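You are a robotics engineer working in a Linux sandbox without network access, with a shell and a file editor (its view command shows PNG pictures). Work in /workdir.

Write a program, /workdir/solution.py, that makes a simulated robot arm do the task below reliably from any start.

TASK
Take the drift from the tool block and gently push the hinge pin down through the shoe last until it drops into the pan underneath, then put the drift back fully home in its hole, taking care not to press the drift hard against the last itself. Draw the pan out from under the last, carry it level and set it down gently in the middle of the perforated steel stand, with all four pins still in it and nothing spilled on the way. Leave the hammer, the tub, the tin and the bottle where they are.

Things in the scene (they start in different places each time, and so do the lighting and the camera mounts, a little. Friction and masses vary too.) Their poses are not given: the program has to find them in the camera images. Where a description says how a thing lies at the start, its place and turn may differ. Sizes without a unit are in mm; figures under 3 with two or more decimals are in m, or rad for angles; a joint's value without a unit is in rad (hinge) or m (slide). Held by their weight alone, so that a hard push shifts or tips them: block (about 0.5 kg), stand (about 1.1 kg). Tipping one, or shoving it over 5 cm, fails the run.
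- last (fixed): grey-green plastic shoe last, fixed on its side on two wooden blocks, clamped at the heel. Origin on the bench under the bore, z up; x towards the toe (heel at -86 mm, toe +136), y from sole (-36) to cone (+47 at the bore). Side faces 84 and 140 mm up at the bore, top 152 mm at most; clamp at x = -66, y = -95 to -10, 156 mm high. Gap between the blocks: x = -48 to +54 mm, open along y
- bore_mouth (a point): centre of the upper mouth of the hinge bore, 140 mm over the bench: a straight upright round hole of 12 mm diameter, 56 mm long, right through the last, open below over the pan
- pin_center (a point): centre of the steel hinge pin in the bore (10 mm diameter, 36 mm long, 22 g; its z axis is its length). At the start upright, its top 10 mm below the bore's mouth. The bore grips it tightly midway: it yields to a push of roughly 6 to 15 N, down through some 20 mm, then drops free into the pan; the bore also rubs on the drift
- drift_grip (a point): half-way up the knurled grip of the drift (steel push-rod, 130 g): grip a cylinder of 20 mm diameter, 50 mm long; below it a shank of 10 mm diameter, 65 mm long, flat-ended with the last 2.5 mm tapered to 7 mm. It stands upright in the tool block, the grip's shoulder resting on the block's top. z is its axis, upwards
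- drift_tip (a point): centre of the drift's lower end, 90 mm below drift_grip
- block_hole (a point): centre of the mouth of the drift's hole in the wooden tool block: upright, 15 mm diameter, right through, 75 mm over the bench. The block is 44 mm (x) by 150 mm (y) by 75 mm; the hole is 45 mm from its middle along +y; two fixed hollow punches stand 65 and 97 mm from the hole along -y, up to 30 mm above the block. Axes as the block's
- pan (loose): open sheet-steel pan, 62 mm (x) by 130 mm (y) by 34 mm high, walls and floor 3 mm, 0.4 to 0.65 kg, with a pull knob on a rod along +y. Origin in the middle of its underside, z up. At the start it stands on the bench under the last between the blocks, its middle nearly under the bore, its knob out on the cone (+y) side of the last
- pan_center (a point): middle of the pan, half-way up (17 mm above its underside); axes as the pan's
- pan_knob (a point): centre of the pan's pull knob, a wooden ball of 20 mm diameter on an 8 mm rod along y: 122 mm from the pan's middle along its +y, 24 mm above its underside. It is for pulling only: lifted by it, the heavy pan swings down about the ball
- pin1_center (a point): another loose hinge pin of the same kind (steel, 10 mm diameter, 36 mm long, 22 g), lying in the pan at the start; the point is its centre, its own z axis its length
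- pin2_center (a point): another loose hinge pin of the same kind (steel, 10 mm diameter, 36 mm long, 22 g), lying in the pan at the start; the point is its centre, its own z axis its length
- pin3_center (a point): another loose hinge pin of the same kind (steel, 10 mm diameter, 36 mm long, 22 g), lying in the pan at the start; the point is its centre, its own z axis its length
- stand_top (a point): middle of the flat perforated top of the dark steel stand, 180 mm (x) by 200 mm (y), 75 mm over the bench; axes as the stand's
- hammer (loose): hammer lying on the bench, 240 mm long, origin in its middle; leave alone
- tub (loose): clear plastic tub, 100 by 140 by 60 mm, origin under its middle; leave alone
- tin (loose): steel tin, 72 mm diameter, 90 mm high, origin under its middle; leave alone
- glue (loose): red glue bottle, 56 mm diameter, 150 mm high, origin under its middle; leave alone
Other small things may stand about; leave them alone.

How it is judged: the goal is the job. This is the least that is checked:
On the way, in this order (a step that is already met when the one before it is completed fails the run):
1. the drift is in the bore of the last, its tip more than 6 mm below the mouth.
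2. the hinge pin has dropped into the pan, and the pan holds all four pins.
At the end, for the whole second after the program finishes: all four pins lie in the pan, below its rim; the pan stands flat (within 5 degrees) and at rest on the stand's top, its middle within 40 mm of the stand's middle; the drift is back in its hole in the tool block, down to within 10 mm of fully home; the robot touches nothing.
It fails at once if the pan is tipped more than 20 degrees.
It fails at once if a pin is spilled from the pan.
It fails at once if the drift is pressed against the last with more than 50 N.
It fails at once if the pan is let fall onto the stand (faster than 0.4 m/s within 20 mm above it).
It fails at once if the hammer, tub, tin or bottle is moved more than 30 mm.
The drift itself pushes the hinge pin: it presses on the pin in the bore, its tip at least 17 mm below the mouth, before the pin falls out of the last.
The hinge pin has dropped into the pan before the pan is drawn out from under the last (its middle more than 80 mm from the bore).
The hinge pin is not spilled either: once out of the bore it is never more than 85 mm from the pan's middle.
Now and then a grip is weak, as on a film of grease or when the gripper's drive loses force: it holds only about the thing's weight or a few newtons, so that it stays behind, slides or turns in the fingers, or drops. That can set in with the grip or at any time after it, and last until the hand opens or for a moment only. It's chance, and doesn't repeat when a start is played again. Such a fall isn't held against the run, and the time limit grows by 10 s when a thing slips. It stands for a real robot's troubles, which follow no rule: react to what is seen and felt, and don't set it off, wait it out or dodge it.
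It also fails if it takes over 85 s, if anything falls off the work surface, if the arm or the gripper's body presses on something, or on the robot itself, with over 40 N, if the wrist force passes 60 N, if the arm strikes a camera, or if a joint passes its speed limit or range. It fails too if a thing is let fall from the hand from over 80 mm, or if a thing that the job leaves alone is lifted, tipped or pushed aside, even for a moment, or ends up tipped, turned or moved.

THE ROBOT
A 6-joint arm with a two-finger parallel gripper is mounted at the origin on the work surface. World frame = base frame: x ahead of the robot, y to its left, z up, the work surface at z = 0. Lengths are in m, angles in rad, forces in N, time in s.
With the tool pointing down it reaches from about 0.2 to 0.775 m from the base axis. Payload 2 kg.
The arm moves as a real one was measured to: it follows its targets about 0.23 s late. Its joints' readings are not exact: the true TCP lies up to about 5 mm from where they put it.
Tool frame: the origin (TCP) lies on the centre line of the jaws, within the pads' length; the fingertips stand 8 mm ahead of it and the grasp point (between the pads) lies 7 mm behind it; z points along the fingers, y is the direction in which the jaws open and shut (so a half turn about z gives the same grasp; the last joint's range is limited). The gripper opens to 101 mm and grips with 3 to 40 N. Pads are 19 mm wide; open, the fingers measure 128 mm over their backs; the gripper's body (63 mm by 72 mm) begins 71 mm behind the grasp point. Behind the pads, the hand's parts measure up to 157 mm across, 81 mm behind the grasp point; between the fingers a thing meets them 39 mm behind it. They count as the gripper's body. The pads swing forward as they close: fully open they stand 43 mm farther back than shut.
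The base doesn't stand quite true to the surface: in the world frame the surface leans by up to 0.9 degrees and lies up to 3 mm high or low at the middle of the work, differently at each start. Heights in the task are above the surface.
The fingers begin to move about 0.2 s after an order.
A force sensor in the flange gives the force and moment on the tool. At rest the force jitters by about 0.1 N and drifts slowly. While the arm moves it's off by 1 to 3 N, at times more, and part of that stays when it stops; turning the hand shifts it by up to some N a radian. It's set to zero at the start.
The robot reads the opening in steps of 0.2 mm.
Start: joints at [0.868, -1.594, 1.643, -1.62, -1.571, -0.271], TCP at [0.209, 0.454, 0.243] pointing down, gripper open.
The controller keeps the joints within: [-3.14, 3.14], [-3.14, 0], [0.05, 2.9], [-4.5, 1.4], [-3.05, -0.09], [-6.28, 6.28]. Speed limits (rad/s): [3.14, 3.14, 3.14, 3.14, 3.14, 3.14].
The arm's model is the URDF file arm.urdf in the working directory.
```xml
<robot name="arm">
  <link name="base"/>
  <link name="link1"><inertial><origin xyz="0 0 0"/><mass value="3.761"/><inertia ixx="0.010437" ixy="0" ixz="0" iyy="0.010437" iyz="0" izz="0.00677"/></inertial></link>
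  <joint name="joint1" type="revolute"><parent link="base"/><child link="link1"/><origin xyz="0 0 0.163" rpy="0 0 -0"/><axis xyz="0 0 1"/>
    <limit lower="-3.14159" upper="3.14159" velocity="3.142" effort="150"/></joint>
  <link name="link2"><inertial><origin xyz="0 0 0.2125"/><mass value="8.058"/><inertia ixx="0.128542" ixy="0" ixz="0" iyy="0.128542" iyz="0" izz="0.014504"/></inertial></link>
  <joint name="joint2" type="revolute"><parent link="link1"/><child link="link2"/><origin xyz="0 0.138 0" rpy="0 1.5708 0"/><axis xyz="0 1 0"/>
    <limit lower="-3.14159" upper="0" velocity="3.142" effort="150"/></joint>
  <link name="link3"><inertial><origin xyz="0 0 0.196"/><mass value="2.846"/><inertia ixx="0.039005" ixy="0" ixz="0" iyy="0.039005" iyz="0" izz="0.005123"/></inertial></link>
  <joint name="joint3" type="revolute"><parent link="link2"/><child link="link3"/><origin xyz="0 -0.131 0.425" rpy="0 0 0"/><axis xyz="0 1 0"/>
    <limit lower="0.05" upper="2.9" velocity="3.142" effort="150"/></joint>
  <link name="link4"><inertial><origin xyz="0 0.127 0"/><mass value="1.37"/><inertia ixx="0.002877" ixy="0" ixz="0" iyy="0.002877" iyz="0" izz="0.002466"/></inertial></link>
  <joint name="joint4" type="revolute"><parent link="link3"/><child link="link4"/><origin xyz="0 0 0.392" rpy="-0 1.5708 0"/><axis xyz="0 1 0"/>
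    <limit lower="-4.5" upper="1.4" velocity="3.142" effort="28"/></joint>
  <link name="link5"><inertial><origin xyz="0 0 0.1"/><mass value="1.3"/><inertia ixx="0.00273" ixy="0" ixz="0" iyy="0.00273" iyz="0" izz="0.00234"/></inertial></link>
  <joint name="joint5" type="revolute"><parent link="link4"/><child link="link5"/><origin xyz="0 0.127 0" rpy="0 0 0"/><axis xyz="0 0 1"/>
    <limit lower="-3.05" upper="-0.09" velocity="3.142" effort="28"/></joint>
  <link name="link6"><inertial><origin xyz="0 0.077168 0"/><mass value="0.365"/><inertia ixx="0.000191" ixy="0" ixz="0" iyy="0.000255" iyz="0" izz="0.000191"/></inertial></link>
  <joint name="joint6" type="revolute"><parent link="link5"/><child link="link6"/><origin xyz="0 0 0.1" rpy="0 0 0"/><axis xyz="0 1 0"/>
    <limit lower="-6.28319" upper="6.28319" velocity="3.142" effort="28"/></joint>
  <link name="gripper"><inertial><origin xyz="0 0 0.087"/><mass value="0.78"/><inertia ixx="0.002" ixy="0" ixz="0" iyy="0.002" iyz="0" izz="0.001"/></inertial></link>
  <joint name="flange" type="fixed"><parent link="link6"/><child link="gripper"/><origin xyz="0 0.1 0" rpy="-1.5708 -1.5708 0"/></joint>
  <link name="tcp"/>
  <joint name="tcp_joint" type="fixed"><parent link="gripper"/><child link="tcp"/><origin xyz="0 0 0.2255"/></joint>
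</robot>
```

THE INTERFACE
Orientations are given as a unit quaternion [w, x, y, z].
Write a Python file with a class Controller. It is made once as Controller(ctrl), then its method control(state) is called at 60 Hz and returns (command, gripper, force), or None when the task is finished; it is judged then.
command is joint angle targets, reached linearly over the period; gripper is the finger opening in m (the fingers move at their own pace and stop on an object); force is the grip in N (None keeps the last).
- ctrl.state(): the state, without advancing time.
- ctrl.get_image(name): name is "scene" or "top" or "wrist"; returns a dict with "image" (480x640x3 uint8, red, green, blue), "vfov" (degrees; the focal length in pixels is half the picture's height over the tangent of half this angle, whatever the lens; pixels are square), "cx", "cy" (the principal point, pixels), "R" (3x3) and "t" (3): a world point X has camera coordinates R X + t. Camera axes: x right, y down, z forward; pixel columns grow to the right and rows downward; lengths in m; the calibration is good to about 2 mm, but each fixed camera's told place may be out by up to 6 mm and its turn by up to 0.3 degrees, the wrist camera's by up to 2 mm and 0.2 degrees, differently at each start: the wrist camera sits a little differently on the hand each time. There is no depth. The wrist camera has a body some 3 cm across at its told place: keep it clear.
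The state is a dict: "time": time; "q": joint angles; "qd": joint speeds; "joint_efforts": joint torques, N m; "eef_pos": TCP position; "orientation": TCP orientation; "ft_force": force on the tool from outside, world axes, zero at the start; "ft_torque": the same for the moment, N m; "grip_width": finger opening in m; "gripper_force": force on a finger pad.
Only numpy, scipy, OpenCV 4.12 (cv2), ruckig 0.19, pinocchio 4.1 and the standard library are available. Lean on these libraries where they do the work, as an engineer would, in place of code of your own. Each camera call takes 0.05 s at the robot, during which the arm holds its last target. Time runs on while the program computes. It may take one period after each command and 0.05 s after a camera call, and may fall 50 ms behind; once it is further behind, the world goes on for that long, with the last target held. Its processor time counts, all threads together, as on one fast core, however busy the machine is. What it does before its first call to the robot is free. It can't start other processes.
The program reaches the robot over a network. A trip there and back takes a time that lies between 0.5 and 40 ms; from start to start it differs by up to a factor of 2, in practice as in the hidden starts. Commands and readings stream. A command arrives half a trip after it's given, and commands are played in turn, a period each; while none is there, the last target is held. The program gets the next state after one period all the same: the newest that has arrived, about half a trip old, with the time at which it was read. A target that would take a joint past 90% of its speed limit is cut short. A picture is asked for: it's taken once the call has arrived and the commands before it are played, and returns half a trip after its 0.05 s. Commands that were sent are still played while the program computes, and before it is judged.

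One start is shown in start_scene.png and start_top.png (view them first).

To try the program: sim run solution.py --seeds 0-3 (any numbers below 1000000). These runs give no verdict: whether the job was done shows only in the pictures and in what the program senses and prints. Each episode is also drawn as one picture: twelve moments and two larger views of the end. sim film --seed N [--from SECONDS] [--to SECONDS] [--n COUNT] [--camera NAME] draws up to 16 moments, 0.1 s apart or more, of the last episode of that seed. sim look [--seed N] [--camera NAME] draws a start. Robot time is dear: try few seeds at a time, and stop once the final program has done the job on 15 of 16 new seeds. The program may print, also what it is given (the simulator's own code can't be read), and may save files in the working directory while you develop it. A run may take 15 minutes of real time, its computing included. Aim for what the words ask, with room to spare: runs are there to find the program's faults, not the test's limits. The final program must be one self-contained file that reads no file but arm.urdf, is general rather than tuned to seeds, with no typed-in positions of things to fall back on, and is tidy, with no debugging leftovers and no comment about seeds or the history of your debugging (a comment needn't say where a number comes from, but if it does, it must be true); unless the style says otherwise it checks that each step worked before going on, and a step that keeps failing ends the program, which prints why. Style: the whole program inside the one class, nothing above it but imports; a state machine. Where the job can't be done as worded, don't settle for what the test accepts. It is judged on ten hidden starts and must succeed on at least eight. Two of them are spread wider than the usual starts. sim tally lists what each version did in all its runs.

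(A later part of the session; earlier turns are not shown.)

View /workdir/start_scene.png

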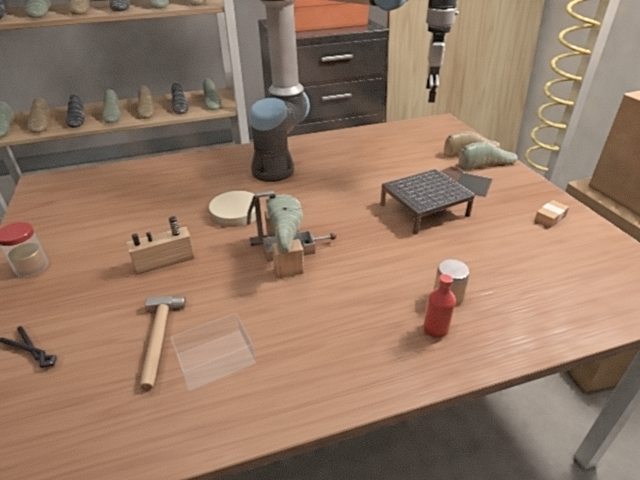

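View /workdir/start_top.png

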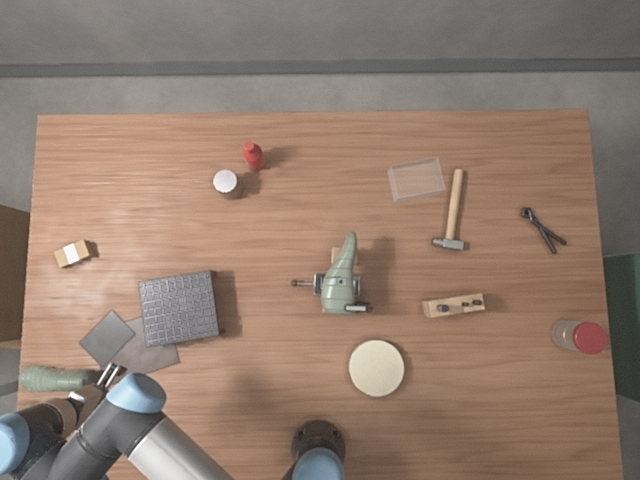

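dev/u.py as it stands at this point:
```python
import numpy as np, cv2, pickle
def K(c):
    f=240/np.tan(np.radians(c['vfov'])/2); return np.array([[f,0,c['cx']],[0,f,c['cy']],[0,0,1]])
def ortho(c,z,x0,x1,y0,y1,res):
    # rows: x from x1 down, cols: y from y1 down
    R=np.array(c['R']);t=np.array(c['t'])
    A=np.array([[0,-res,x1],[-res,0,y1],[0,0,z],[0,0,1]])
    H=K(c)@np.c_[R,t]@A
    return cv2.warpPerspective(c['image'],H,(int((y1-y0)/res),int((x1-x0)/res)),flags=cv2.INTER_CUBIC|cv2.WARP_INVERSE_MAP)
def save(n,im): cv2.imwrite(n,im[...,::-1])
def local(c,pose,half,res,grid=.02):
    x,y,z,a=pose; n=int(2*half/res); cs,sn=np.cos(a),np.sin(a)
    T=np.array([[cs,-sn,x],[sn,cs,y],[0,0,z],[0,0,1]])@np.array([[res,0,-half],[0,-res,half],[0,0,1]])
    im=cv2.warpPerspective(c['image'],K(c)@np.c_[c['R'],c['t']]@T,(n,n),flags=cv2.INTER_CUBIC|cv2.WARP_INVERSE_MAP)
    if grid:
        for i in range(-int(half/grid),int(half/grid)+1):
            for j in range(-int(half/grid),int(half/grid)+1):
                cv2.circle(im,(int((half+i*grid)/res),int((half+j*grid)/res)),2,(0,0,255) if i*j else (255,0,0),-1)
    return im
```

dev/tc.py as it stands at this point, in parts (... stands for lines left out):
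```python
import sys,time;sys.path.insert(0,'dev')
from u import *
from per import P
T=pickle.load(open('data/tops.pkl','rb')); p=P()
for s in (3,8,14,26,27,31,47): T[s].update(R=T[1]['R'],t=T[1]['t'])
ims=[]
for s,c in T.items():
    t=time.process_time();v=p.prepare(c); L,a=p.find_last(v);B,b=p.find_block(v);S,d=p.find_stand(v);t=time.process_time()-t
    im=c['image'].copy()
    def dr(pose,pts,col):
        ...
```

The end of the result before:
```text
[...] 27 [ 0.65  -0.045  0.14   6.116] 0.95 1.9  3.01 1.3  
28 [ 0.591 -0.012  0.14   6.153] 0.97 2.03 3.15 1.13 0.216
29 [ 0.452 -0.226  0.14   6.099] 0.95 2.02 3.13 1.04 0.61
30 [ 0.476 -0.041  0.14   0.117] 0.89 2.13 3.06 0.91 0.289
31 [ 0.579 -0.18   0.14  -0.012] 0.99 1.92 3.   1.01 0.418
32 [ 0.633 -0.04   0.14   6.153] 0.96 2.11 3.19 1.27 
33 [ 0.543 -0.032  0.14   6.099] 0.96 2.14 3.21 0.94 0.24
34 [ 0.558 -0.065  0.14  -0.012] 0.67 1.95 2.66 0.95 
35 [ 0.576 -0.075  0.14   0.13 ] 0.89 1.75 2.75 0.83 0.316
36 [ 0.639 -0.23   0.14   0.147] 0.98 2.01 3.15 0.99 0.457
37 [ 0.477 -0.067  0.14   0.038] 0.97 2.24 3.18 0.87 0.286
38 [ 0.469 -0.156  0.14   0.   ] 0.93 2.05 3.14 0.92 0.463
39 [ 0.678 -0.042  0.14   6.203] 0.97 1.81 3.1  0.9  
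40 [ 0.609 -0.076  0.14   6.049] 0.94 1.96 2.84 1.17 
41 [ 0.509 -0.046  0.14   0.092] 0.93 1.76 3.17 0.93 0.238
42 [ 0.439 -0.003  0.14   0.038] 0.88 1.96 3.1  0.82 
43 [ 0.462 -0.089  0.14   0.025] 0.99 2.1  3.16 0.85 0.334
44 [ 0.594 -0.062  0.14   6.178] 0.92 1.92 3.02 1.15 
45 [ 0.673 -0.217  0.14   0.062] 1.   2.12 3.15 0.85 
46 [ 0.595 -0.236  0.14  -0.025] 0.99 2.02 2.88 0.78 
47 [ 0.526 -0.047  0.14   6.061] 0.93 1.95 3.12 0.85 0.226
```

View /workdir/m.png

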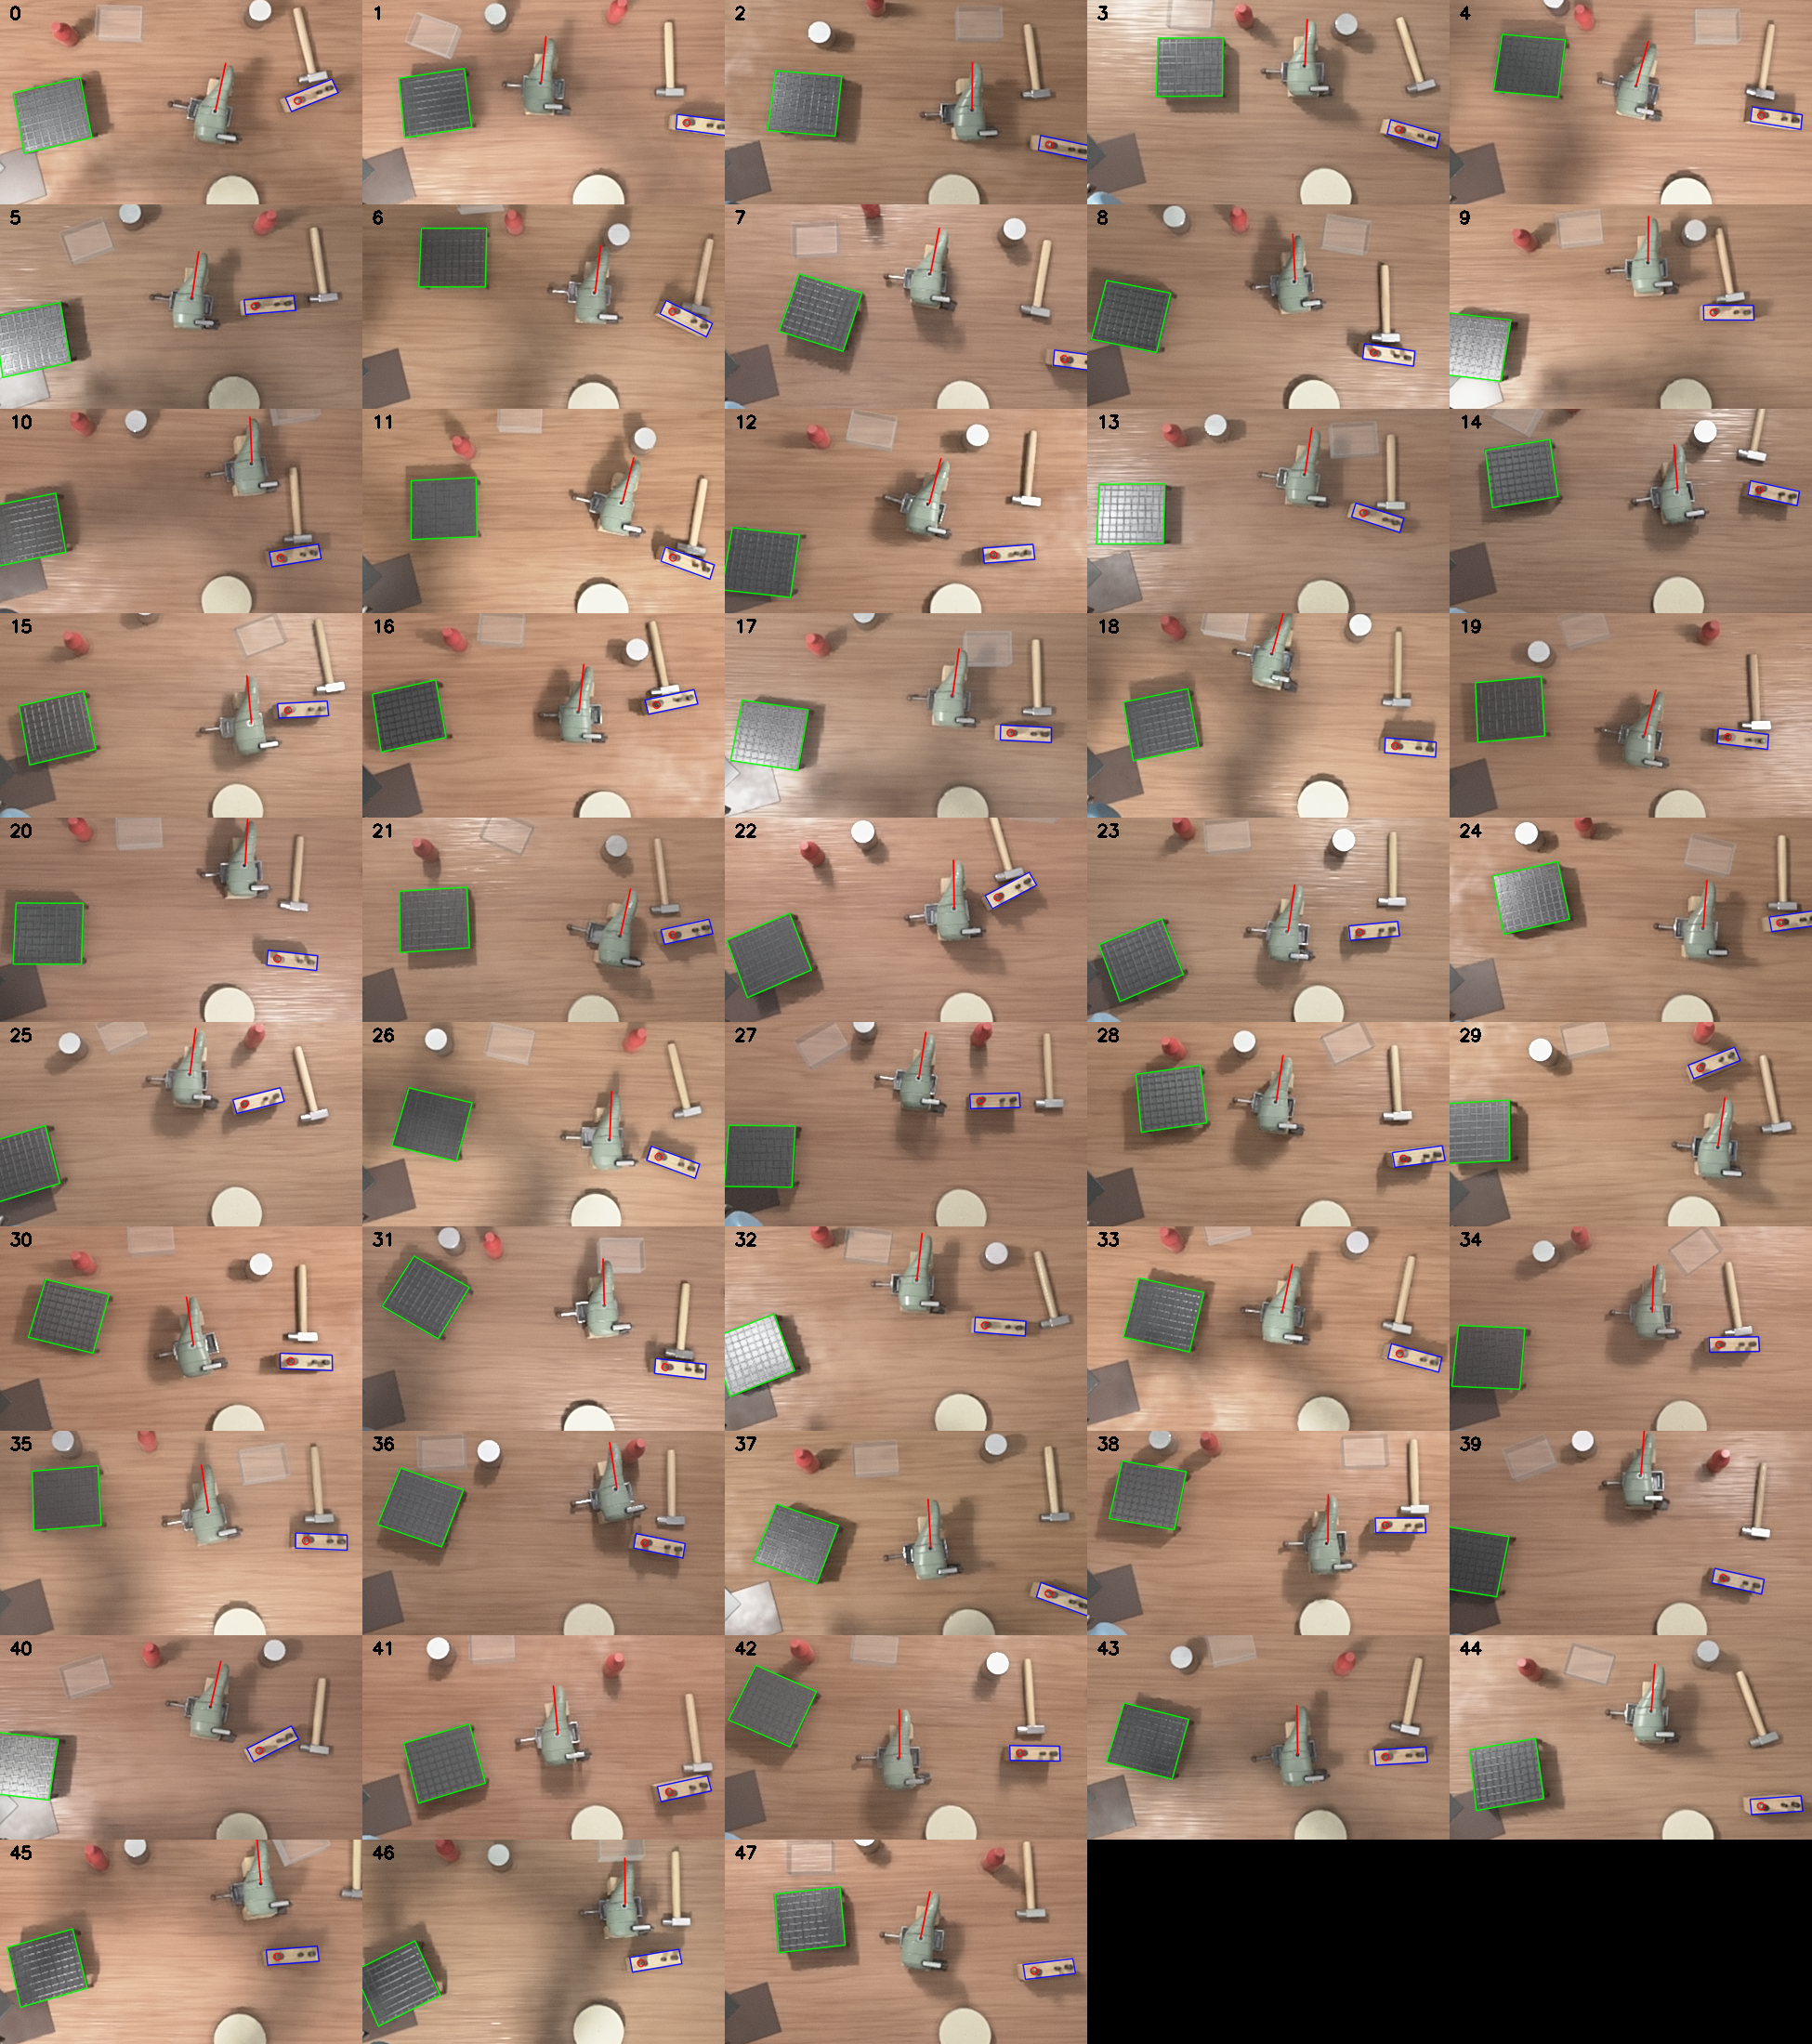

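```bash
cd /workdir; cat > solution.py <<'E'
import cv2
import numpy as np
import pinocchio as pin
import ruckig
from scipy.optimize import minimize
from scipy.spatial.transform import Rotation


class Controller:
    """Pushes the hinge pin out of the last, puts the drift back and sets the pan on the stand.

    A state machine: each state is a generator that yields once per control period and returns the next state.

    A pose is (x, y, z, yaw, tilt): a turn about z, then one about the turned x. The hand's pose is that of the TCP,
    with x along the jaws' travel, y towards the wrist camera and z up along the fingers. The drift's origin is the
    middle of its top face, the last's the bore's mouth, the block's the hole's mouth, the stand's the middle of its top.
    """

    DT = 1 / 60
    TRIES = 4
    REACH = 0.765
    TRAVEL_Z = 0.215            # the fingertips clear everything on the bench
    TIP_TRAVEL_Z = 0.185        # the drift's tip clears everything on the bench
    DRIFT_LENGTH = 0.115
    SHANK = 0.065
    DRIFT_GRASP = 0.033         # the TCP this far below the drift's top
    PUSH_DEPTH = 0.048          # well past the tight part of the bore, well short of the drift's shoulder
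    KNOB = np.array([0, 0.122, 0.024, 0, 0])
    PAN_GRASP = np.array([0, 0.004, 0.005, 0, 0])
    UP = np.array([0, 0, 1.0, 0, 0])
    # The last's outline as seen from above, clockwise, 28 mm below the bore's mouth.
    LAST = np.array([(-86, -20), (-86, 0), (-85, 25), (-72, 42), (-50, 48), (-25, 47), (0, 46), (20, 39), (40, 28),
                     (60, 16), (80, 7), (100, 1), (120, -5), (136, -15), (120, -28), (100, -33), (80, -33), (60, -30),
                     (40, -28), (20, -30), (0, -33), (-25, -37), (-45, -40)]) / 1000

    def __init__(self, ctrl):
        self.ctrl = ctrl
        cv2.setNumThreads(1)
        self.model = pin.buildModelFromUrdf("arm.urdf")
        self.data = self.model.createData()
        self.tcp = self.model.getFrameId("tcp")
        self.opening, self.grip = 0.1, 20.0
        self.forces = []
        self.failures = {}
        self.pin_out = False
        self.machine = self.run()

    def control(self, state):
        self.now = state
        self.forces = self.forces[-11:] + [np.array(state["ft_force"])]
        if not next(self.machine, False):
            return None
        return self.q, self.opening, self.grip

    def run(self):
        self.q = np.array(self.now["q"])
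        self.target = self.hand()
        state = self.survey
        while state:
            self.say(state.__name__)
            steps = state()
            try:
                while True:
                    next(steps)
                    yield True
            except StopIteration as end:
                state = end.value

    def say(self, text):
        print(f"{self.now['time']:5.1f} s  {text}")

    def retry(self, why, state):
        """Goes on with `state` after a failed check, or ends the program if that check keeps failing."""
        self.failures[why] = self.failures.get(why, 0) + 1
        if self.failures[why] >= self.TRIES:
            self.say(f"giving up: {why}")
            return None
        self.say(why)
        return state

    # ------------------------------------------------------------------ states

    def survey(self):
        """Finds everything roughly in the top camera."""
        yield
        view = self.picture("top")
        (self.last, a), (self.block, b), (self.stand, c) = (
            self.find_last(view), self.find_block(view), self.find_stand(view))
        if a < 0.4 or b < 1.2 or c < 2.0:
            return self.retry("the last, the block or the stand is not to be seen", self.survey)
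        self.clutter = self.find_clutter(view)
        self.drift = self.block + (self.DRIFT_LENGTH - self.SHANK) * self.UP
        self.drift[3] = self.last[3]
        self.pan = self.last - 0.14 * self.UP
        return self.measure_bore

    def measure_bore(self):
        bore, score = yield from self.inspect(self.bore_model, self.last, 0.08)
        if score < 0.45:
            return self.retry("the bore is not to be seen", self.measure_bore)
        # The top camera's error, as found at the bore, is taken out of all else it saw.
        shift = bore - self.last
        for pose in [self.block, self.stand, self.drift, self.pan] + [box[0] for box in self.clutter]:
            pose += shift
        self.last = bore
        return self.grasp_drift

    def grasp_drift(self):
        """Takes the drift where it stands, in the block or in the bore."""
        self.opening = 0.05
        top, score = yield from self.inspect(self.drift_top_model, self.drift, 0.07)
        if score < 0.4:
            return self.retry("the drift is not to be seen", self.grasp_drift)
        self.drift = top
        in_bore = np.linalg.norm((top - self.last)[:2]) < 0.02
        if not in_bore:
            self.block[:3] = top[:3] - [0, 0, self.DRIFT_LENGTH - self.SHANK]
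        yield from self.move(top + 0.02 * self.UP)
        if not (yield from self.move(top - self.DRIFT_GRASP * self.UP, 0.1, limit=12)):
            return self.retry("the fingers struck something at the drift", self.grasp_drift)
        yield from self.settle()
        self.held = self.relative(self.hand(), top)
        if not (yield from self.close(0.02, 32)):
            yield from self.release(0.05)
            return self.retry("the fingers missed the drift", self.grasp_drift)
        view = self.picture("wrist", self.hand())
        self.held, _ = self.search(lambda p: self.drift_top_model(view, p), self.held, [0.004, 0.004, 0, 0, 0], 0.0005)
        return self.lift_drift

    def lift_drift(self):
        """Draws the drift out of the block or the bore, and checks on the way that it comes along."""
        start = self.target.copy()
        self.tare()
        yield from self.press(start[2] + 0.02, 0.04, 30)
        slip = yield from self.watch_drift(shank=False)
        if slip > 0.002:
            if slip < np.inf:
                yield from self.press(start[2], 0.03, 8)
            yield from self.release(0.05)
            return self.retry("the drift stayed behind", self.grasp_drift)
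        yield from self.move(self.target + 0.05 * self.UP, 0.12, limit=30)
        yield from self.move(self.tip_at(self.drift, self.TIP_TRAVEL_Z))
        slip = yield from self.watch_drift(shank=True)
        if slip == np.inf:
            return self.retry("the drift has dropped", self.find_drift)
        if np.linalg.norm((self.drift - self.last)[:2]) > 0.02 and slip > 0.004:
            return self.retry("the drift slides in the fingers", self.stow_drift)
        return self.stow_drift if self.pin_out else self.enter_bore

    def enter_bore(self):
        if not (yield from self.enter(self.last, self.bore_model, 0.007)):
            return self.retry("the drift did not enter the bore", self.enter_bore if self.gripping() else self.find_drift)
        return self.push_pin

    def push_pin(self):
        """Pushes until the camera shows the drift deep enough, so a drift that slides up in the fingers is followed."""
        slipped = False
        for _ in range(self.TRIES):
            goal = max(self.tip_at(self.last, self.last[2] - self.PUSH_DEPTH)[2], self.last[2] + 0.016)
            free = yield from self.press(goal, 0.012, 28)
            slip = yield from self.watch_drift(shank=False)
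            slipped |= slip > 0.002
            self.drift = self.compose(self.hand(), self.held)
            depth = self.last[2] - self.drift[2] + self.DRIFT_LENGTH
            if slip == np.inf or not free or depth > self.PUSH_DEPTH - 0.004:
                break
        self.say(f"drift {1000 * depth:.0f} mm deep, push {self.peak:.0f} N")
        if depth < self.PUSH_DEPTH - 0.008:
            yield from self.press(self.target[2] + depth + 0.01, 0.04, 30)
            return self.retry("the pin did not yield", self.enter_bore if self.gripping() else self.find_drift)
        self.pin_out = True
        if slipped:
            yield from self.release(0.05)
            return self.retry("the drift slid in the fingers", self.grasp_drift)
        return self.lift_drift

    def stow_drift(self):
        if not (yield from self.enter(self.block, self.hole_model, 0.01)):
            return self.retry("the drift did not enter its hole", self.stow_drift if self.gripping() else self.find_drift)
        home = self.tip_at(self.block, self.block[2] - self.SHANK)[2]
        floor = self.block[2] + 0.011
        if (yield from self.press(max(home + 0.005, floor), 0.05, 10)):
            yield from self.press(max(home - 0.002, floor), 0.008, 4)
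        yield from self.release(0.05)
        self.drift = self.block + (self.DRIFT_LENGTH - self.SHANK) * self.UP
        self.drift[3] = self.last[3]
        return self.check_drift if self.pin_out else self.grasp_drift

    def check_drift(self):
        top, score = yield from self.inspect(self.drift_top_model, self.drift, 0.07)
        if score < 0.4:
            return self.retry("the drift is not in its hole", self.find_drift)
        if np.linalg.norm(top - self.drift) > 0.006:
            self.drift = top
            return self.retry("the drift is not fully home", self.grasp_drift)
        return self.measure_pan

    def find_drift(self):
        yield
        self.say("giving up: the drift is lost")

    def measure_pan(self):
        """Finds the pan on the bench, and decides whether it still has to be drawn out."""
        self.opening = 0.08
        pan, score = yield from self.inspect(self.pan_model, self.pan, 0.2, ahead=0.07, turn=0.2, span=0.03)
        if score < 0.25:
            return self.retry("the pan is not to be seen", self.measure_pan)
        self.pan = pan
        return self.grasp_pan if self.lift_room(pan[None])[0] > 0.004 else self.draw_pan

    def draw_pan(self):
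        path = self.plan_draw()
        if path is None:
            self.say("giving up: there is no room to draw the pan out")
            return None
        knob = self.compose(self.pan, self.KNOB) - 0.005 * self.UP
        self.opening = 0.04
        yield from self.move(self.at_height(knob, self.target[2]))
        yield from self.move(knob + 0.03 * self.UP)
        if not (yield from self.move(knob, 0.08, limit=12)):
            return self.retry("the fingers struck something at the knob", self.measure_pan)
        yield from self.settle()
        drawn = False
        if (yield from self.close(0.02, 25)):
            knobs = [self.compose(pose, self.KNOB) - 0.005 * self.UP for pose in path]
            drawn = yield from self.follow(knobs, 0.08, 0.3, limit=25, keep=self.gripping)
            yield from self.settle()
            self.pan = self.at_height(self.compose(self.hand(), -self.KNOB), self.pan[2])
        yield from self.release(0.036)
        yield from self.move(self.target + 0.07 * self.UP)
        return self.retry("the pan was not drawn out", self.measure_pan) if not drawn else self.measure_pan

    def grasp_pan(self):
        """Takes the pan by its long walls, lifts it a little and checks that it hangs level."""
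        grasp = self.compose(self.pan, self.PAN_GRASP)
        self.opening = 0.08
        yield from self.move(self.at_height(grasp, self.target[2]))
        yield from self.move(grasp + 0.03 * self.UP)
        if not (yield from self.move(grasp, 0.08, limit=12)):
            return self.retry("the fingers struck something at the pan", self.measure_pan)
        yield from self.settle()
        self.tare()
        if not (yield from self.close(0.062, 40)):
            yield from self.release(0.08)
            return self.retry("the fingers missed the pan", self.measure_pan)
        view = self.picture("wrist", self.hand())
        self.held, _ = self.search(lambda p: self.pan_model(view, p), self.relative(self.hand(), self.pan),
                                   [0.004, 0.004, 0, 0.04, 0], 0.001)
        yield from self.move(grasp + 0.012 * self.UP, 0.04, limit=25)
        slip = yield from self.watch_pan()
        self.weight = -self.load(12)[2]
        if slip > 0.003 or self.weight < 2.5:
            yield from self.press(grasp[2], 0.02, 8)
            yield from self.release(0.08)
            return self.retry("the pan did not come up level", self.measure_pan)
        return self.carry_pan

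    def carry_pan(self):
        place = self.plan_place()
        over = self.compose(place, self.inverse(self.held)) + 0.02 * self.UP
        yield from self.move(self.at_height(self.target, over[2]), 0.15, 0.6, limit=20)
        yield from self.move(over, 0.25, 0.6, limit=20)
        yield from self.watch_pan()
        self.pan = place
        return self.set_down

    def set_down(self):
        rest = self.compose(self.pan, self.inverse(self.held))
        self.tare()
        touched = not (yield from self.press(rest[2] + 0.008, 0.025, 4))
        touched = touched or not (yield from self.press(rest[2] - 0.012, 0.008, self.weight))
        yield from self.release(0.08)
        return self.check_pan

    def check_pan(self):
        pan, score = yield from self.inspect(self.pan_model, self.pan, 0.17, ahead=0.05, turn=0.2, span=0.03)
        off = np.linalg.norm((pan - self.stand)[:2])
        self.say(f"done: the pan stands {1000 * off:.0f} mm from the stand's middle")

    # ------------------------------------------------------------------ shared steps

    def inspect(self, model, guess, height, ahead=0.0, turn=0.0, span=0.02):
        """Looks at a thing from two places with the wrist camera; returns its pose and how well it fits."""
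        spots = [self.compose(guess * [1, 1, 1, 1, 0], [0, ahead + y, height, 0, 0]) for y in (-0.05, 0.02)]
        spots = sorted(map(self.within_reach, spots), key=lambda s: np.linalg.norm((s - self.target)[:2]))
        yield from self.travel(spots[0])
        views = []
        for spot in spots:
            yield from self.move(spot)
            yield from self.settle()
            views.append(self.picture("wrist"))
        return self.locate(model, views, guess, span, turn)

    def enter(self, mouth, model, depth):
        """Brings the drift's tip over a hole, aims it by the wrist camera and feels it in to the given depth."""
        yield from self.move(self.at_height(self.target, max(self.target[2], self.tip_at(mouth, self.TIP_TRAVEL_Z)[2])))
        yield from self.move(self.tip_at(mouth, self.TIP_TRAVEL_Z), limit=15, keep=self.gripping)
        yield from self.move(self.tip_at(mouth, mouth[2] + 0.045), limit=15, keep=self.gripping)
        if (yield from self.watch_drift(shank=True)) == np.inf:
            return False
        view = self.picture("wrist")
        seen, score = self.search(lambda p: model(view, p), mouth, [0.006, 0.006, 0, 0, 0], 0.0007)
        if score > 0.4:
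            mouth[:2] = seen[:2]
        yield from self.move(self.tip_at(mouth, mouth[2] + 0.005), 0.1, limit=10)
        yield from self.settle()
        self.tare()
        entered = yield from self.press(self.tip_at(mouth, mouth[2] - depth)[2], 0.008, 8)
        slip = yield from self.watch_drift(shank=False)
        if entered and slip < np.inf and self.compose(self.hand(), self.held)[2] - self.DRIFT_LENGTH < mouth[2] - 0.004:
            return True
        yield from self.move(self.target + 0.02 * self.UP, 0.1)
        return False

    def watch_drift(self, shank):
        """Updates how the drift sits in the hand. Returns how far it has slid there: infinite if it is gone."""
        yield from self.settle()
        if not self.gripping():
            return np.inf
        view = self.picture("wrist", self.hand())
        before = self.held
        pivot = self.compose(before, [0, 0, -(before[2] - 0.007) / np.cos(before[4]), 0, 0])

        def posed(p):
            """Poses from (shift along the jaws, 0, length above the pads' middle, 0, tilt)."""
            return np.c_[pivot[0] + p[:, 0], pivot[1] - p[:, 2] * np.sin(p[:, 4]),
                         pivot[2] + p[:, 2] * np.cos(p[:, 4]), p[:, 3:]]

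        def score(p):
            return self.drift_top_model(view, posed(p)) + (self.shank_model(view, posed(p)) if shank else 0)

        length = np.linalg.norm((before - pivot)[:3])
        best, _ = self.search(score, np.array([0, 0, 0.015, 0, before[4]]),
                              [0.0005 * shank, 0, 0.028, 0, 0.3 * shank], 0.0007, lever=0.09)
        self.held = posed(best[None])[0]
        return abs(best[2] - length)

    def watch_pan(self):
        """Updates how the pan hangs in the hand. Returns how far it has slid or swung there."""
        yield from self.settle()
        view = self.picture("wrist", self.hand())
        before = self.held
        self.held, _ = self.search(lambda p: self.pan_model(view, p), before - 0.008 * self.UP,
                                   [0, 0.002, 0.014, 0, 0.2], 0.002)
        return max(abs(self.held[2] - before[2]), 0.04 * abs(self.held[4] - before[4]))

    def tip_at(self, place, z):
        """The hand's pose that holds the drift upright with its tip over a place at a height."""
        top = np.r_[place[:2], z + self.DRIFT_LENGTH, self.target[3], 0]
        return self.compose(top, self.inverse(self.held))

    # ------------------------------------------------------------------ planning for the pan

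    @staticmethod
    def gap(points, box):
        """The least distance of each set of points, seen from above, from a box (pose, half sizes, corner radius)."""
        pose, half, radius = box[:3]
        c, s = np.cos(pose[3]), np.sin(pose[3])
        d = np.abs((points[..., :2] - pose[:2]) @ np.array([[c, -s], [s, c]])) - half
        return (np.linalg.norm(np.maximum(d, 0), axis=-1) + np.minimum(d.max(-1), 0) - radius).min(-1)

    def part_of_last(self, x0, x1, y0, y1):
        return self.compose(self.last, [(x0 + x1) / 2, (y0 + y1) / 2, 0, 0, 0]), [(x1 - x0) / 2, (y1 - y0) / 2], 0

    def pan_outline(self, poses):
        return self.placed(poses, np.r_[self.frame(0.031, 0.065, 0, 5, 1), [[0, 0.09, 0], [0, 0.11, 0], [0, 0.132, 0]]])

    def lift_room(self, poses):
        """How much room there is to take the pan by its walls and lift it straight up."""
        pan = self.pan_outline(poses)
        hand = self.placed(poses, np.r_[self.frame(0.072, 0.018, 0, 5, 1), self.frame(0.036, 0.036, 0, 3, 1)])
        fingers = self.placed(poses, self.frame(0.06, 0.014, 0, 5, 1))
        last = [self.part_of_last(-0.09, 0.03, -0.095, 0.05), self.part_of_last(0.03, 0.136, -0.04, 0.036)]
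        stand = (self.stand, [0.09, 0.1], 0)
        return np.min([self.gap(np.concatenate([pan, hand], 1), box) for box in last + self.clutter]
                      + [self.gap(np.concatenate([pan, fingers], 1), stand)], axis=0)

    def plan_draw(self):
        """The pan's poses on the straightest pull that leaves it free to be lifted.

        The knob goes straight for a while and then at an angle; the pan trails behind it.
        """
        step, trail = 0.005, 0.136
        straight, angle = self.grid([0.06, 0], [0.06, 1.75], [0.015, 0.125]).T
        poses = np.tile(self.pan, (len(angle), 1))
        knob = self.placed(poses, [self.KNOB[:3]])[:, 0]
        blocks = [self.part_of_last(-0.09, -0.048, -0.045, 0.04), self.part_of_last(0.054, 0.095, -0.04, 0.035)]
        things = self.clutter + [(self.stand, [0.09, 0.1], 0)]
        paths, room, worth = [poses], np.full(len(angle), np.inf), []
        for k in range(70):
            heading = self.pan[3] + angle * np.clip((k * step - straight) / 0.02, 0, 1)
            knob = knob + step * np.c_[-np.sin(heading), np.cos(heading), 0 * heading]
            yaw = poses[:, 3] + step / trail * np.sin(heading - poses[:, 3])
            poses = self.compose_all(np.c_[knob, yaw, 0 * yaw], -self.KNOB)
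            pan = self.pan_outline(poses)
            hand = self.placed(poses, self.frame(0.042, 0.015, 0, 3, 1) + self.KNOB[:3])
            room = np.min([room, self.REACH + 0.02 - np.hypot(knob[:, 0], knob[:, 1])]
                          + [self.gap(pan, box) + 0.012 for box in blocks]
                          + [self.gap(np.concatenate([pan, hand], 1), box) for box in things], axis=0)
            paths.append(poses)
            worth.append(np.minimum(np.minimum(room, self.lift_room(poses)), 0.02)
                         - 0.01 * k * step - 0.001 * np.abs(angle) + 0.0003 * angle)
        k, best = np.unravel_index(np.argmax(worth), (len(worth), len(angle)))
        return [poses[best] for poses in paths[:k + 2]] if worth[k][best] > 0 else None

    def plan_place(self):
        """The pan's pose in the middle of the stand, turned as little as keeps it and the hand off tall things."""
        places = self.grid(np.r_[self.stand[:3], self.target[3], 0], [0, 0, 0, 1.6, 0], [1, 1, 1, 0.1, 1])
        shape = np.concatenate([self.pan_outline(places), self.placed(places, self.frame(0.072, 0.018, 0, 5, 1))], 1)
        room = np.min([np.full(len(places), 0.04)] + [self.gap(shape, box) for box in self.clutter if box[3] > 0.07], 0)
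        return places[np.argmax(room - 0.005 * np.abs(places[:, 3] - self.target[3]))]

    # ------------------------------------------------------------------ poses

    @staticmethod
    def rotation(poses):
        return Rotation.from_euler("ZX", np.asarray(poses)[..., 3:]).as_matrix()

    def compose(self, a, b):
        return np.r_[a[:3] + self.rotation(a) @ b[:3], a[3:] + b[3:]]

    def compose_all(self, poses, b):
        return np.c_[self.placed(poses, [b[:3]])[:, 0], poses[:, 3:] + b[3:]]

    def inverse(self, a):
        return np.r_[-self.rotation(a).T @ a[:3], -a[3:]]

    def relative(self, a, b):
        return np.r_[self.rotation(a).T @ (b - a)[:3], (b - a)[3:]]

    def placed(self, poses, points):
        """The points of a shape at each of the poses: an array of poses by points by 3."""
        return np.asarray(points, float) @ self.rotation(poses).transpose(0, 2, 1) + poses[:, None, :3]

    @staticmethod
    def at_height(pose, z):
        return np.r_[pose[:2], z, pose[3:]]

    def within_reach(self, pose):
        return np.r_[pose[:2] * min(1, self.REACH / np.hypot(*pose[:2])), pose[2:]]

    # ------------------------------------------------------------------ arm and gripper

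    def hand(self):
        """The hand's measured pose."""
        tool = Rotation.from_quat(self.now["orientation"], scalar_first=True).as_matrix()
        yaw, tilt, _ = Rotation.from_matrix(tool[:, [1, 0, 2]] * [1, 1, -1]).as_euler("ZXY")
        near = getattr(self, "target", np.zeros(5))[3]
        return np.r_[self.now["eef_pos"], near + (yaw - near + np.pi) % (2 * np.pi) - np.pi, tilt]

    def aim(self, pose):
        """Sets the joint targets for a pose near the last one."""
        tool = self.rotation(pose)[:, [1, 0, 2]] * [1, 1, -1]
        for _ in range(2):
            jacobian = pin.computeFrameJacobian(self.model, self.data, self.q, self.tcp, pin.LOCAL_WORLD_ALIGNED)
            pin.framesForwardKinematics(self.model, self.data, self.q)
            at = self.data.oMf[self.tcp]
            error = np.r_[pose[:3] - at.translation, pin.log3(tool @ at.rotation.T)]
            change = np.linalg.solve(jacobian.T @ jacobian + 1e-5 * np.eye(6), jacobian.T @ error)
            self.q = np.clip(self.q + np.clip(change, -0.02, 0.02),
                             self.model.lowerPositionLimit + 0.05, self.model.upperPositionLimit - 0.05)
        self.target = np.array(pose)

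    def tare(self):
        self.zero, self.peak = np.mean(self.forces, axis=0), 0.0

    def load(self, samples=3):
        return np.mean(self.forces[-samples:], axis=0) - self.zero

    def follow(self, path, speed, acceleration, limit=30, keep=lambda: True):
        """Moves through poses. Stops short and returns False if the force changes by `limit` or `keep` fails."""
        path = np.array([self.target, *path])
        along = np.r_[0, np.cumsum(np.linalg.norm(np.diff(path, axis=0) * [1, 1, 1, 0.2, 0.3], axis=1) + 1e-7)]
        request, profile = ruckig.InputParameter(1), ruckig.Trajectory(1)
        request.target_position, request.max_velocity = [along[-1]], [speed]
        request.max_acceleration, request.max_jerk = [acceleration], [8 * acceleration]
        ruckig.Ruckig(1).calculate(request, profile)
        before = np.mean(self.forces, axis=0)
        for t in np.arange(self.DT, profile.duration + self.DT, self.DT):
            if np.linalg.norm(np.mean(self.forces[-3:], axis=0) - before) > limit or not keep():
                self.aim(self.hand())
                return False
            s = profile.at_time(min(t, profile.duration))[0][0]
            self.aim(np.array([np.interp(s, along, column) for column in path.T]))
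            yield
        return True

    def move(self, goal, speed=0.4, acceleration=1.2, **guards):
        return (yield from self.follow([goal], speed, acceleration, **guards))

    def travel(self, goal):
        """Goes to a pose, over the top of everything unless it is straight ahead above the hand."""
        if np.linalg.norm((goal - self.target)[:2]) > 0.1:
            z = max(self.TRAVEL_Z, goal[2])
            yield from self.move(self.at_height(self.target, max(z, self.target[2])))
            yield from self.move(self.at_height(goal, z))
        elif self.target[2] < goal[2]:
            yield from self.move(self.at_height(self.target, goal[2]))
        yield from self.move(goal)

    def press(self, z, speed, limit):
        """Moves up or down to a height, giving way sideways. Stops and returns False if resisted by over `limit`."""
        sense = np.sign(z - self.target[2])
        for _ in range(int(abs(z - self.target[2]) / speed / self.DT) + 18):
            load = self.load()
            self.peak = max(self.peak, -sense * load[2])
            if -sense * load[2] > limit or np.linalg.norm(load) > 35:
                self.aim(self.at_height(self.target, self.hand()[2]))
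                return False
            side = 0.0003 * (load[:2] - np.clip(load[:2], -2, 2))
            rise = np.clip(z - self.target[2], -speed * self.DT, speed * self.DT)
            self.aim(self.target + np.r_[side * self.DT, rise, 0, 0])
            yield
        return True

    def settle(self):
        for _ in range(50):
            if np.linalg.norm((self.hand() - self.target)[:3]) < 0.0005 and np.abs(self.now["qd"]).max() < 0.006:
                return
            yield

    def gripping(self):
        return abs(self.now["grip_width"] - self.width) < 0.005

    def close(self, width, force):
        """Closes the fingers; True if they stop on something of about that width."""
        self.width, self.opening, self.grip = width, 0.0, force
        widths = []
        while len(widths) < 90 and (len(widths) < 25 or np.ptp(widths[-8:]) > 0.0003):
            widths.append(self.now["grip_width"])
            yield
        return self.gripping()

    def release(self, opening):
        self.opening = opening
        for _ in range(70):
            if self.now["grip_width"] > opening - 0.002:
                return
            yield

    # ------------------------------------------------------------------ looking

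    def picture(self, camera, frame=np.zeros(5)):
        """Takes a picture, for points given in a frame. Its channels are the logarithms of brightness, red over green
        and green over blue, so that differences in them depend little on the light."""
        shot = self.ctrl.get_image(camera)
        f = shot["image"].shape[0] / 2 / np.tan(np.radians(shot["vfov"]) / 2)
        lens = np.array([[f, 0, shot["cx"]], [0, f, shot["cy"]], [0, 0, 1]])
        turn, shift = shot["R"] @ self.rotation(frame), shot["R"] @ frame[:3] + shot["t"]
        log = np.log(cv2.GaussianBlur(shot["image"].astype(np.float32), (0, 0), 0.7) + 10)
        mix = np.float32([[1 / 3, 1 / 3, 1 / 3], [2, -2, 0], [0, 2, -2]])
        return {"turn": lens @ turn, "shift": lens @ shift, "eye": -turn.T @ shift, "image": cv2.transform(log, mix)}

    def colours(self, view, poses, points):
        h = (self.placed(poses, points) @ view["turn"].T + view["shift"]).astype(np.float32)
        return cv2.remap(view["image"], h[..., :2] / h[..., 2:], None, cv2.INTER_LINEAR, borderMode=cv2.BORDER_REPLICATE)

    def step(self, view, poses, inner, outer):
        """The change of colour from each inner point to its outer one."""
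        both = self.colours(view, poses, np.r_[inner, outer])
        return both[:, len(inner):] - both[:, :len(inner)]

    def contrast(self, view, poses, inner, outer, scale=0.25):
        return np.tanh(np.linalg.norm(self.step(view, poses, inner, outer), axis=-1) / scale)

    @staticmethod
    def ring(radius, count=24, z=0.0, arc=2 * np.pi):
        """Points on a circle, or on an arc of it about +y."""
        a = (np.arange(count) + 0.5) * arc / count - arc / 2
        return np.c_[radius * np.sin(a), radius * np.cos(a), np.full(count, z)]

    @staticmethod
    def frame(half_x, half_y, grow, count=8, extent=0.88):
        """Points on the +x, -x, +y and -y sides of a rectangle, moved outwards by `grow`."""
        u, one = np.linspace(-extent, extent, count), np.ones(count)
        x, y = (half_x + grow) * one, (half_y + grow) * one
        return np.c_[np.r_[x, -x, half_x * u, half_x * u], np.r_[half_y * u, half_y * u, y, -y], np.zeros(4 * count)]

    @staticmethod
    def grid(centre, span, step):
        axes = [c + d * np.arange(-round(s / d), round(s / d) + 1) for c, s, d in zip(centre, span, step)]
        return np.stack(np.meshgrid(*axes, indexing="ij"), -1).reshape(-1, len(axes))

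    @staticmethod
    def rate(score, poses):
        return np.concatenate([score(poses[i:i + 2000]) for i in range(0, len(poses), 2000)])

    def best_of(self, score, poses, steps):
        """The best of the poses, polished in the coordinates that have a step, and its score."""
        start = poses[np.argmax(self.rate(score, poses))]
        axes = np.diag(steps)[np.flatnonzero(steps)]
        simplex = np.r_[np.zeros((1, len(axes))), 0.6 * np.eye(len(axes))]
        fit = minimize(lambda x: -score((start + x @ axes)[None])[0], simplex[0], method="Nelder-Mead",
                       options={"initial_simplex": simplex, "xatol": 0.05, "fatol": 0.002, "maxfev": 120})
        return start + fit.x @ axes, -fit.fun

    def search(self, score, guess, span, step, lever=0.06):
        steps = step / np.array([1, 1, 1, lever, lever])
        return self.best_of(score, self.grid(guess, span, steps), steps * (np.array(span) > 0))

    def locate(self, model, views, guess, span, turn):
        """Finds a thing in the first view at its guessed height, then along that line of sight in all views."""
        step = span / 15
        first, _ = self.search(lambda p: model(views[0], p), guess, [span, span, 0, turn, 0], step, lever=0.04)
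        sight = np.r_[first[:3] - views[0]["eye"], 0, 0]
        poses = self.grid(np.zeros(5), [0.001, 0.002, 0.018, 0, 0], [0.001, 0.001, 0.001, 1, 1])
        poses = first + poses * [1, 1, 0, 0, 0] + poses[:, 2:3] * sight / sight[2]
        return self.best_of(lambda p: np.mean([model(view, p) for view in views], axis=0), poses,
                            [0.001, 0.001, 0.002, 0.02 * (turn > 0), 0])

    # Models for the wrist camera: each rates poses, up to 1, by how well the thing's edges show there.

    def bore_model(self, view, poses):
        """A steel ring on green."""
        inner = self.contrast(view, poses, self.ring(0.0054), self.ring(0.0066), 0.5).mean(1)
        outer = self.contrast(view, poses, self.ring(0.0074), self.ring(0.0092), 0.3).mean(1)
        return (inner + outer) / 2

    def hole_model(self, view, poses):
        return self.contrast(view, poses, self.ring(0.0068), self.ring(0.0082), 0.6).mean(1)

    def drift_top_model(self, view, poses):
        """A grey disc in warmer surroundings."""
        edge = self.contrast(view, poses, self.ring(0.009), self.ring(0.0105), 0.5).mean(1)
        face = self.colours(view, poses, np.r_[self.ring(0.008, 12), self.ring(0.004, 4)])
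        grey = np.clip(1.3 - np.linalg.norm(face[..., 1:], axis=-1) / 0.4, 0, 1).mean(1)
        return edge * grey ** 2

    def shank_model(self, view, poses):
        """The grip's shoulder and the shank's sides and end, as seen from the +y side."""
        def outline(grow):
            sides = [[x * (0.005 + grow), 0, z] for x in (-1, 1) for z in np.linspace(-0.108, -0.08, 4)]
            return np.r_[self.ring(0.01 + grow, 8, -0.05, 2.2), self.ring(0.005 + grow, 12, -0.1125, 2.6), sides]
        return self.contrast(view, poses, outline(-0.0007), outline(0.0007), 0.3).mean(1)

    def pan_model(self, view, poses):
        """The steel rim and rod against wood, and the darker knob."""
        def outline(grow):
            rod = [[x * (0.0035 + 1.5 * grow), y, 0.024] for x in (-1, 1) for y in np.linspace(0.08, 0.105, 4)]
            return np.r_[self.frame(0.031, 0.065, grow) + [0, 0, 0.034], rod]
        change = self.step(view, poses, outline(-0.0012), outline(0.0012))
        steel = np.tanh((change[..., 1] + change[..., 2] + 0.5 * np.abs(change[..., 0])) / 0.6).mean(1)
        ball = self.step(view, poses, self.ring(0.009, 12, arc=5) + self.KNOB[:3], self.ring(0.0115, 12, arc=5) + self.KNOB[:3])
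        return 0.8 * steel + 0.2 * np.tanh(ball[..., 0] / 0.3).mean(1)

    # Searches of the whole bench in the top camera: likely places first, then every turn at each.

    def scan(self, hint, score, z, step, count, yaws, reach=0.82):
        places = self.grid([0.5, 0, z, 0, 0], [0.45, 0.8, 0, 0, 0], [step, step, 1, 1, 1])
        radius = np.hypot(places[:, 0], places[:, 1])
        places = places[(radius > 0.22) & (radius < reach)]
        poses = np.repeat(places[np.argsort(-self.rate(hint, places))[:count]], len(yaws), axis=0)
        poses[:, 3] = np.tile(np.radians(yaws), count)
        return self.best_of(score, poses, [step, step, 0, 0.08 * (len(yaws) > 1), 0])

    def find_last(self, view):
        def green(poses, points):
            c = self.colours(view, poses, points)
            return np.clip((0.2 - c[..., 1]) / 0.2, 0, 1) * np.clip((c[..., 2] - c[..., 1]) / 0.15, 0, 1)

        along = np.roll(self.LAST, -1, 0) - np.roll(self.LAST, 1, 0)
        out = 0.006 * np.c_[-along[:, 1], along[:, 0], 0 * along[:, 0]] / np.linalg.norm(along, axis=1)[:, None]
        rim = np.c_[self.LAST, np.full(len(out), -0.028)]
        return self.scan(lambda p: green(p, self.ring(0.022, 6)).mean(1),
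                         lambda p: green(p, rim - out).mean(1) - green(p, rim + out).mean(1),
                         0.14, 0.008, 250, np.arange(-180, 180, 6))

    def find_block(self, view):
        """Pale wood with three steel spots in a row: the drift and the two punches."""
        paler = np.float32([0.5, 0, 1])

        def hint(poses):
            return np.sort(self.step(view, poses, self.ring(0, 8, 0.025), self.ring(0.018, 8, 0.025)) @ paler, 1)[:, 2]

        def score(poses):
            spots = [(0, 0.025), (-0.065, 0.013), (-0.097, 0.015)]
            change = self.step(view, poses, [[0, y, z] for y, z in spots for _ in range(2)],
                               [[x, y, 0] for y, _ in spots for x in (-0.017, 0.017)])
            dark = np.clip(change @ paler, -0.3, 0.6).reshape(-1, 3, 2).min(2)
            middle = [0, -0.045, 0]
            edge = self.contrast(view, poses, self.frame(0.022, 0.075, -0.003, 6) + middle,
                                 self.frame(0.022, 0.075, 0.003, 6) + middle).mean(1)
            wood = self.colours(view, poses, [[x, y, 0] for x in (-0.015, 0.015) for y in (0.022, -0.04, -0.08, -0.11)])
            return dark.mean(1) + dark.min(1) + edge + 2 * np.clip(wood[..., 2], 0, 0.35).mean(1)

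        return self.scan(hint, score, 0.075, 0.005, 200, np.arange(-180, 180, 4))

    def greyness(self, view, poses, points):
        return np.clip(1.5 - np.linalg.norm(self.colours(view, poses, points)[..., 1:], axis=-1) / 0.15, 0, 1).mean(1)

    def find_stand(self, view):
        top = self.grid([0, 0, 0], [0.075, 0.085, 0], [0.0375, 0.0425, 1])

        def score(poses):
            sides = self.contrast(view, poses, self.frame(0.09, 0.1, -0.005), self.frame(0.09, 0.1, 0.005), 0.4)
            sides = sides.reshape(len(poses), 4, -1).mean(2)
            return sides.mean(1) + 0.5 * sides.min(1) + 2 * self.greyness(view, poses, top)

        return self.scan(lambda p: self.greyness(view, p, top), score, 0.075, 0.01, 250, np.arange(-90, 90, 5))

    def find_clutter(self, view):
        """The bottle, the tin and the tub, as boxes (pose, half sizes, corner radius, height)."""
        def bottle(poses):
            body = np.concatenate([self.ring(0.02, 6, z) for z in (0.02, 0.09)] + [[[0, 0, 0.145]]])
            return np.clip(self.colours(view, poses, body)[..., 1], 0, 1.2).mean(1)

        def tin(poses):
            edge = self.contrast(view, poses, self.ring(0.031, 12), self.ring(0.041, 12), 0.4).mean(1)
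            return edge * self.greyness(view, poses, self.ring(0.028, 8))

        def tub(poses, inner=self.frame(0.05, 0.07, -0.003, 5), outer=self.frame(0.05, 0.07, 0.009, 5)):
            change = self.step(view, poses, inner, outer)
            warmer = np.clip(change[..., 1] + change[..., 2], -0.15, 0.15) / 0.15
            sides = warmer.reshape(len(poses), 4, -1).mean(2)
            wood = np.clip(self.colours(view, poses, self.ring(0.03, 6))[..., 1] / 0.15, 0, 1).min(1)
            return wood * (sides.mean(1) + sides.min(1)) / 2

        def tub_hint(poses):
            return tub(poses, self.ring(0.035, 8), self.ring(0.1, 8))

        found = [(self.scan(bottle, bottle, 0, 0.015, 1, [0], 1.05), [0, 0], 0.028, 0.15),
                 (self.scan(tin, tin, 0.09, 0.008, 1, [0], 1.05), [0, 0], 0.036, 0.09),
                 (self.scan(tub_hint, tub, 0.06, 0.01, 400, np.arange(-90, 90, 7.5), 1.05), [0.05, 0.07], 0, 0.06)]
        return [(pose, *shape) for (pose, score), *shape in found if score > 0.25]
E
cat > dev/off.py <<'E'
import sys,time;sys.path[:0]=['dev','.']
from u import *
import solution
np.set_printoptions(precision=4,suppress=True,linewidth=200)
class Fake:
    def get_image(s,n): return s.c
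fk=Fake(); C=solution.Controller(fk)
def V(c,frame=np.zeros(5)):
    fk.c=dict(c,R=np.array(c['R']),t=np.array(c['t'])); return C.picture('x',frame)
def dr(im,v,pose,pts,col=(0,255,0),closed=True):
    h=C.placed(np.array(pose)[None],pts)[0]@v['turn'].T+v['shift']; cv2.polylines(im,[np.int32(h[:,:2]/h[:,2:]*16)],closed,col,1,cv2.LINE_AA,4)
rect=lambda x,y,z=0:np.array([[x,y,z],[-x,y,z],[-x,-y,z],[x,-y,z]])
E
cat > dev/tc.py <<'E'
from off import *
T=pickle.load(open('data/tops.pkl','rb'))
for s in (3,8,14,26,27,31,47): T[s].update(R=T[1]['R'],t=T[1]['t'])
ims=[]
for s,c in T.items():
    t=time.process_time();v=V(c); L,a=C.find_last(v);B,b=C.find_block(v);S,d=C.find_stand(v);cl=C.find_clutter(v);t=time.process_time()-t
    im=c['image'].copy()
    dr(im,v,L,[[0,0,0],[.136,0,0]],(255,0,0));dr(im,v,B,rect(.022,.075)-[0,.045,0],(0,0,255));dr(im,v,S,rect(.09,.1))
    for p,h,r,z in cl: dr(im,v,p,C.ring(r) if r else rect(*h),(0,255,255))
    C.last,C.stand,C.clutter=L,S,cl; C.pan=L-.14*C.UP; t2=time.process_time();path=C.plan_draw();t2=time.process_time()-t2
    if path is not None:
        dr(im,v,np.zeros(5),[C.compose(p,C.KNOB)[:3] for p in path],(255,255,0),False); dr(im,v,path[-1],rect(.031,.065),(255,255,0))
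    cv2.putText(im,str(s),(130,140),0,.6,(0,0,0),2); ims.append(im[120:350,120:510])
    print(s,np.round([a,b,d,t,t2],2),len(cl),None if path is None else (len(path),round(path[-1][3]-L[3],2),C.lift_room(path[-1][None])))
ims+=[ims[0]*0]*2
save('m.png',np.vstack([np.hstack(ims[i:i+5]) for i in range(0,50,5)]))
E
export OMP_NUM_THREADS=1 OPENBLAS_NUM_THREADS=1; python3 dev/tc.py
cat > dev/t1.py <<'E'
from off import *
pics,log=pickle.load(open('data/p1.pkl','rb')); P={c['tag']:c for c in pics}
a=np.radians(-12.2)
def T(f,*x):
    t=time.process_time(); r=f(*x); print(r,round(time.process_time()-t,2)); return r
T(C.locate,C.bore_model,[V(P['bore']),V(P['knob'])],np.array([.486,-.109,.14,a,0]),.02,0)
T(C.locate,C.bore_model,[V(P['bore']),V(P['over'])],np.array([.486,-.109,.14,a,0]),.02,0)
top,_=T(C.locate,C.drift_top_model,[V(P['drift']),V(P['drift2'])],np.array([.517,-.355,.125,a,0]),.02,0)
T(C.locate,C.drift_top_model,[V(P['drift']),V(P['drift4'])],np.array([.517,-.355,.125,a,0]),.02,0)
T(C.locate,C.pan_model,[V(P['knob']),V(P['knob2'])],np.array([.486,-.109,0,a,0]),.03,.2)
v=V(P['up']);T(C.search,lambda p:C.hole_model(v,p),top-.05*C.UP,[.006,.006,0,0,0],.0007)
C.now=P['gripped']['state'];fk.c=P['gripped'];v=C.picture('w',C.hand());C.held=C.relative(C.hand(),top);print(C.held);C.held[3]=0
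C.held,_=T(C.search,lambda p:C.drift_top_model(v,p),C.held,[.004,.004,0,0,0],.0005)
C.width=.02
for tag,sh in (('up',False),('up',True),('over',True)):
    C.now=P[tag]['state'];fk.c=P[tag];C.target=C.hand()
    t=time.process_time()
    try:
        g=C.watch_drift(sh)
        while 1: next(g)
    except StopIteration as e: print(e.value,C.held,time.process_time()-t)
E
python3 dev/t1.py
```

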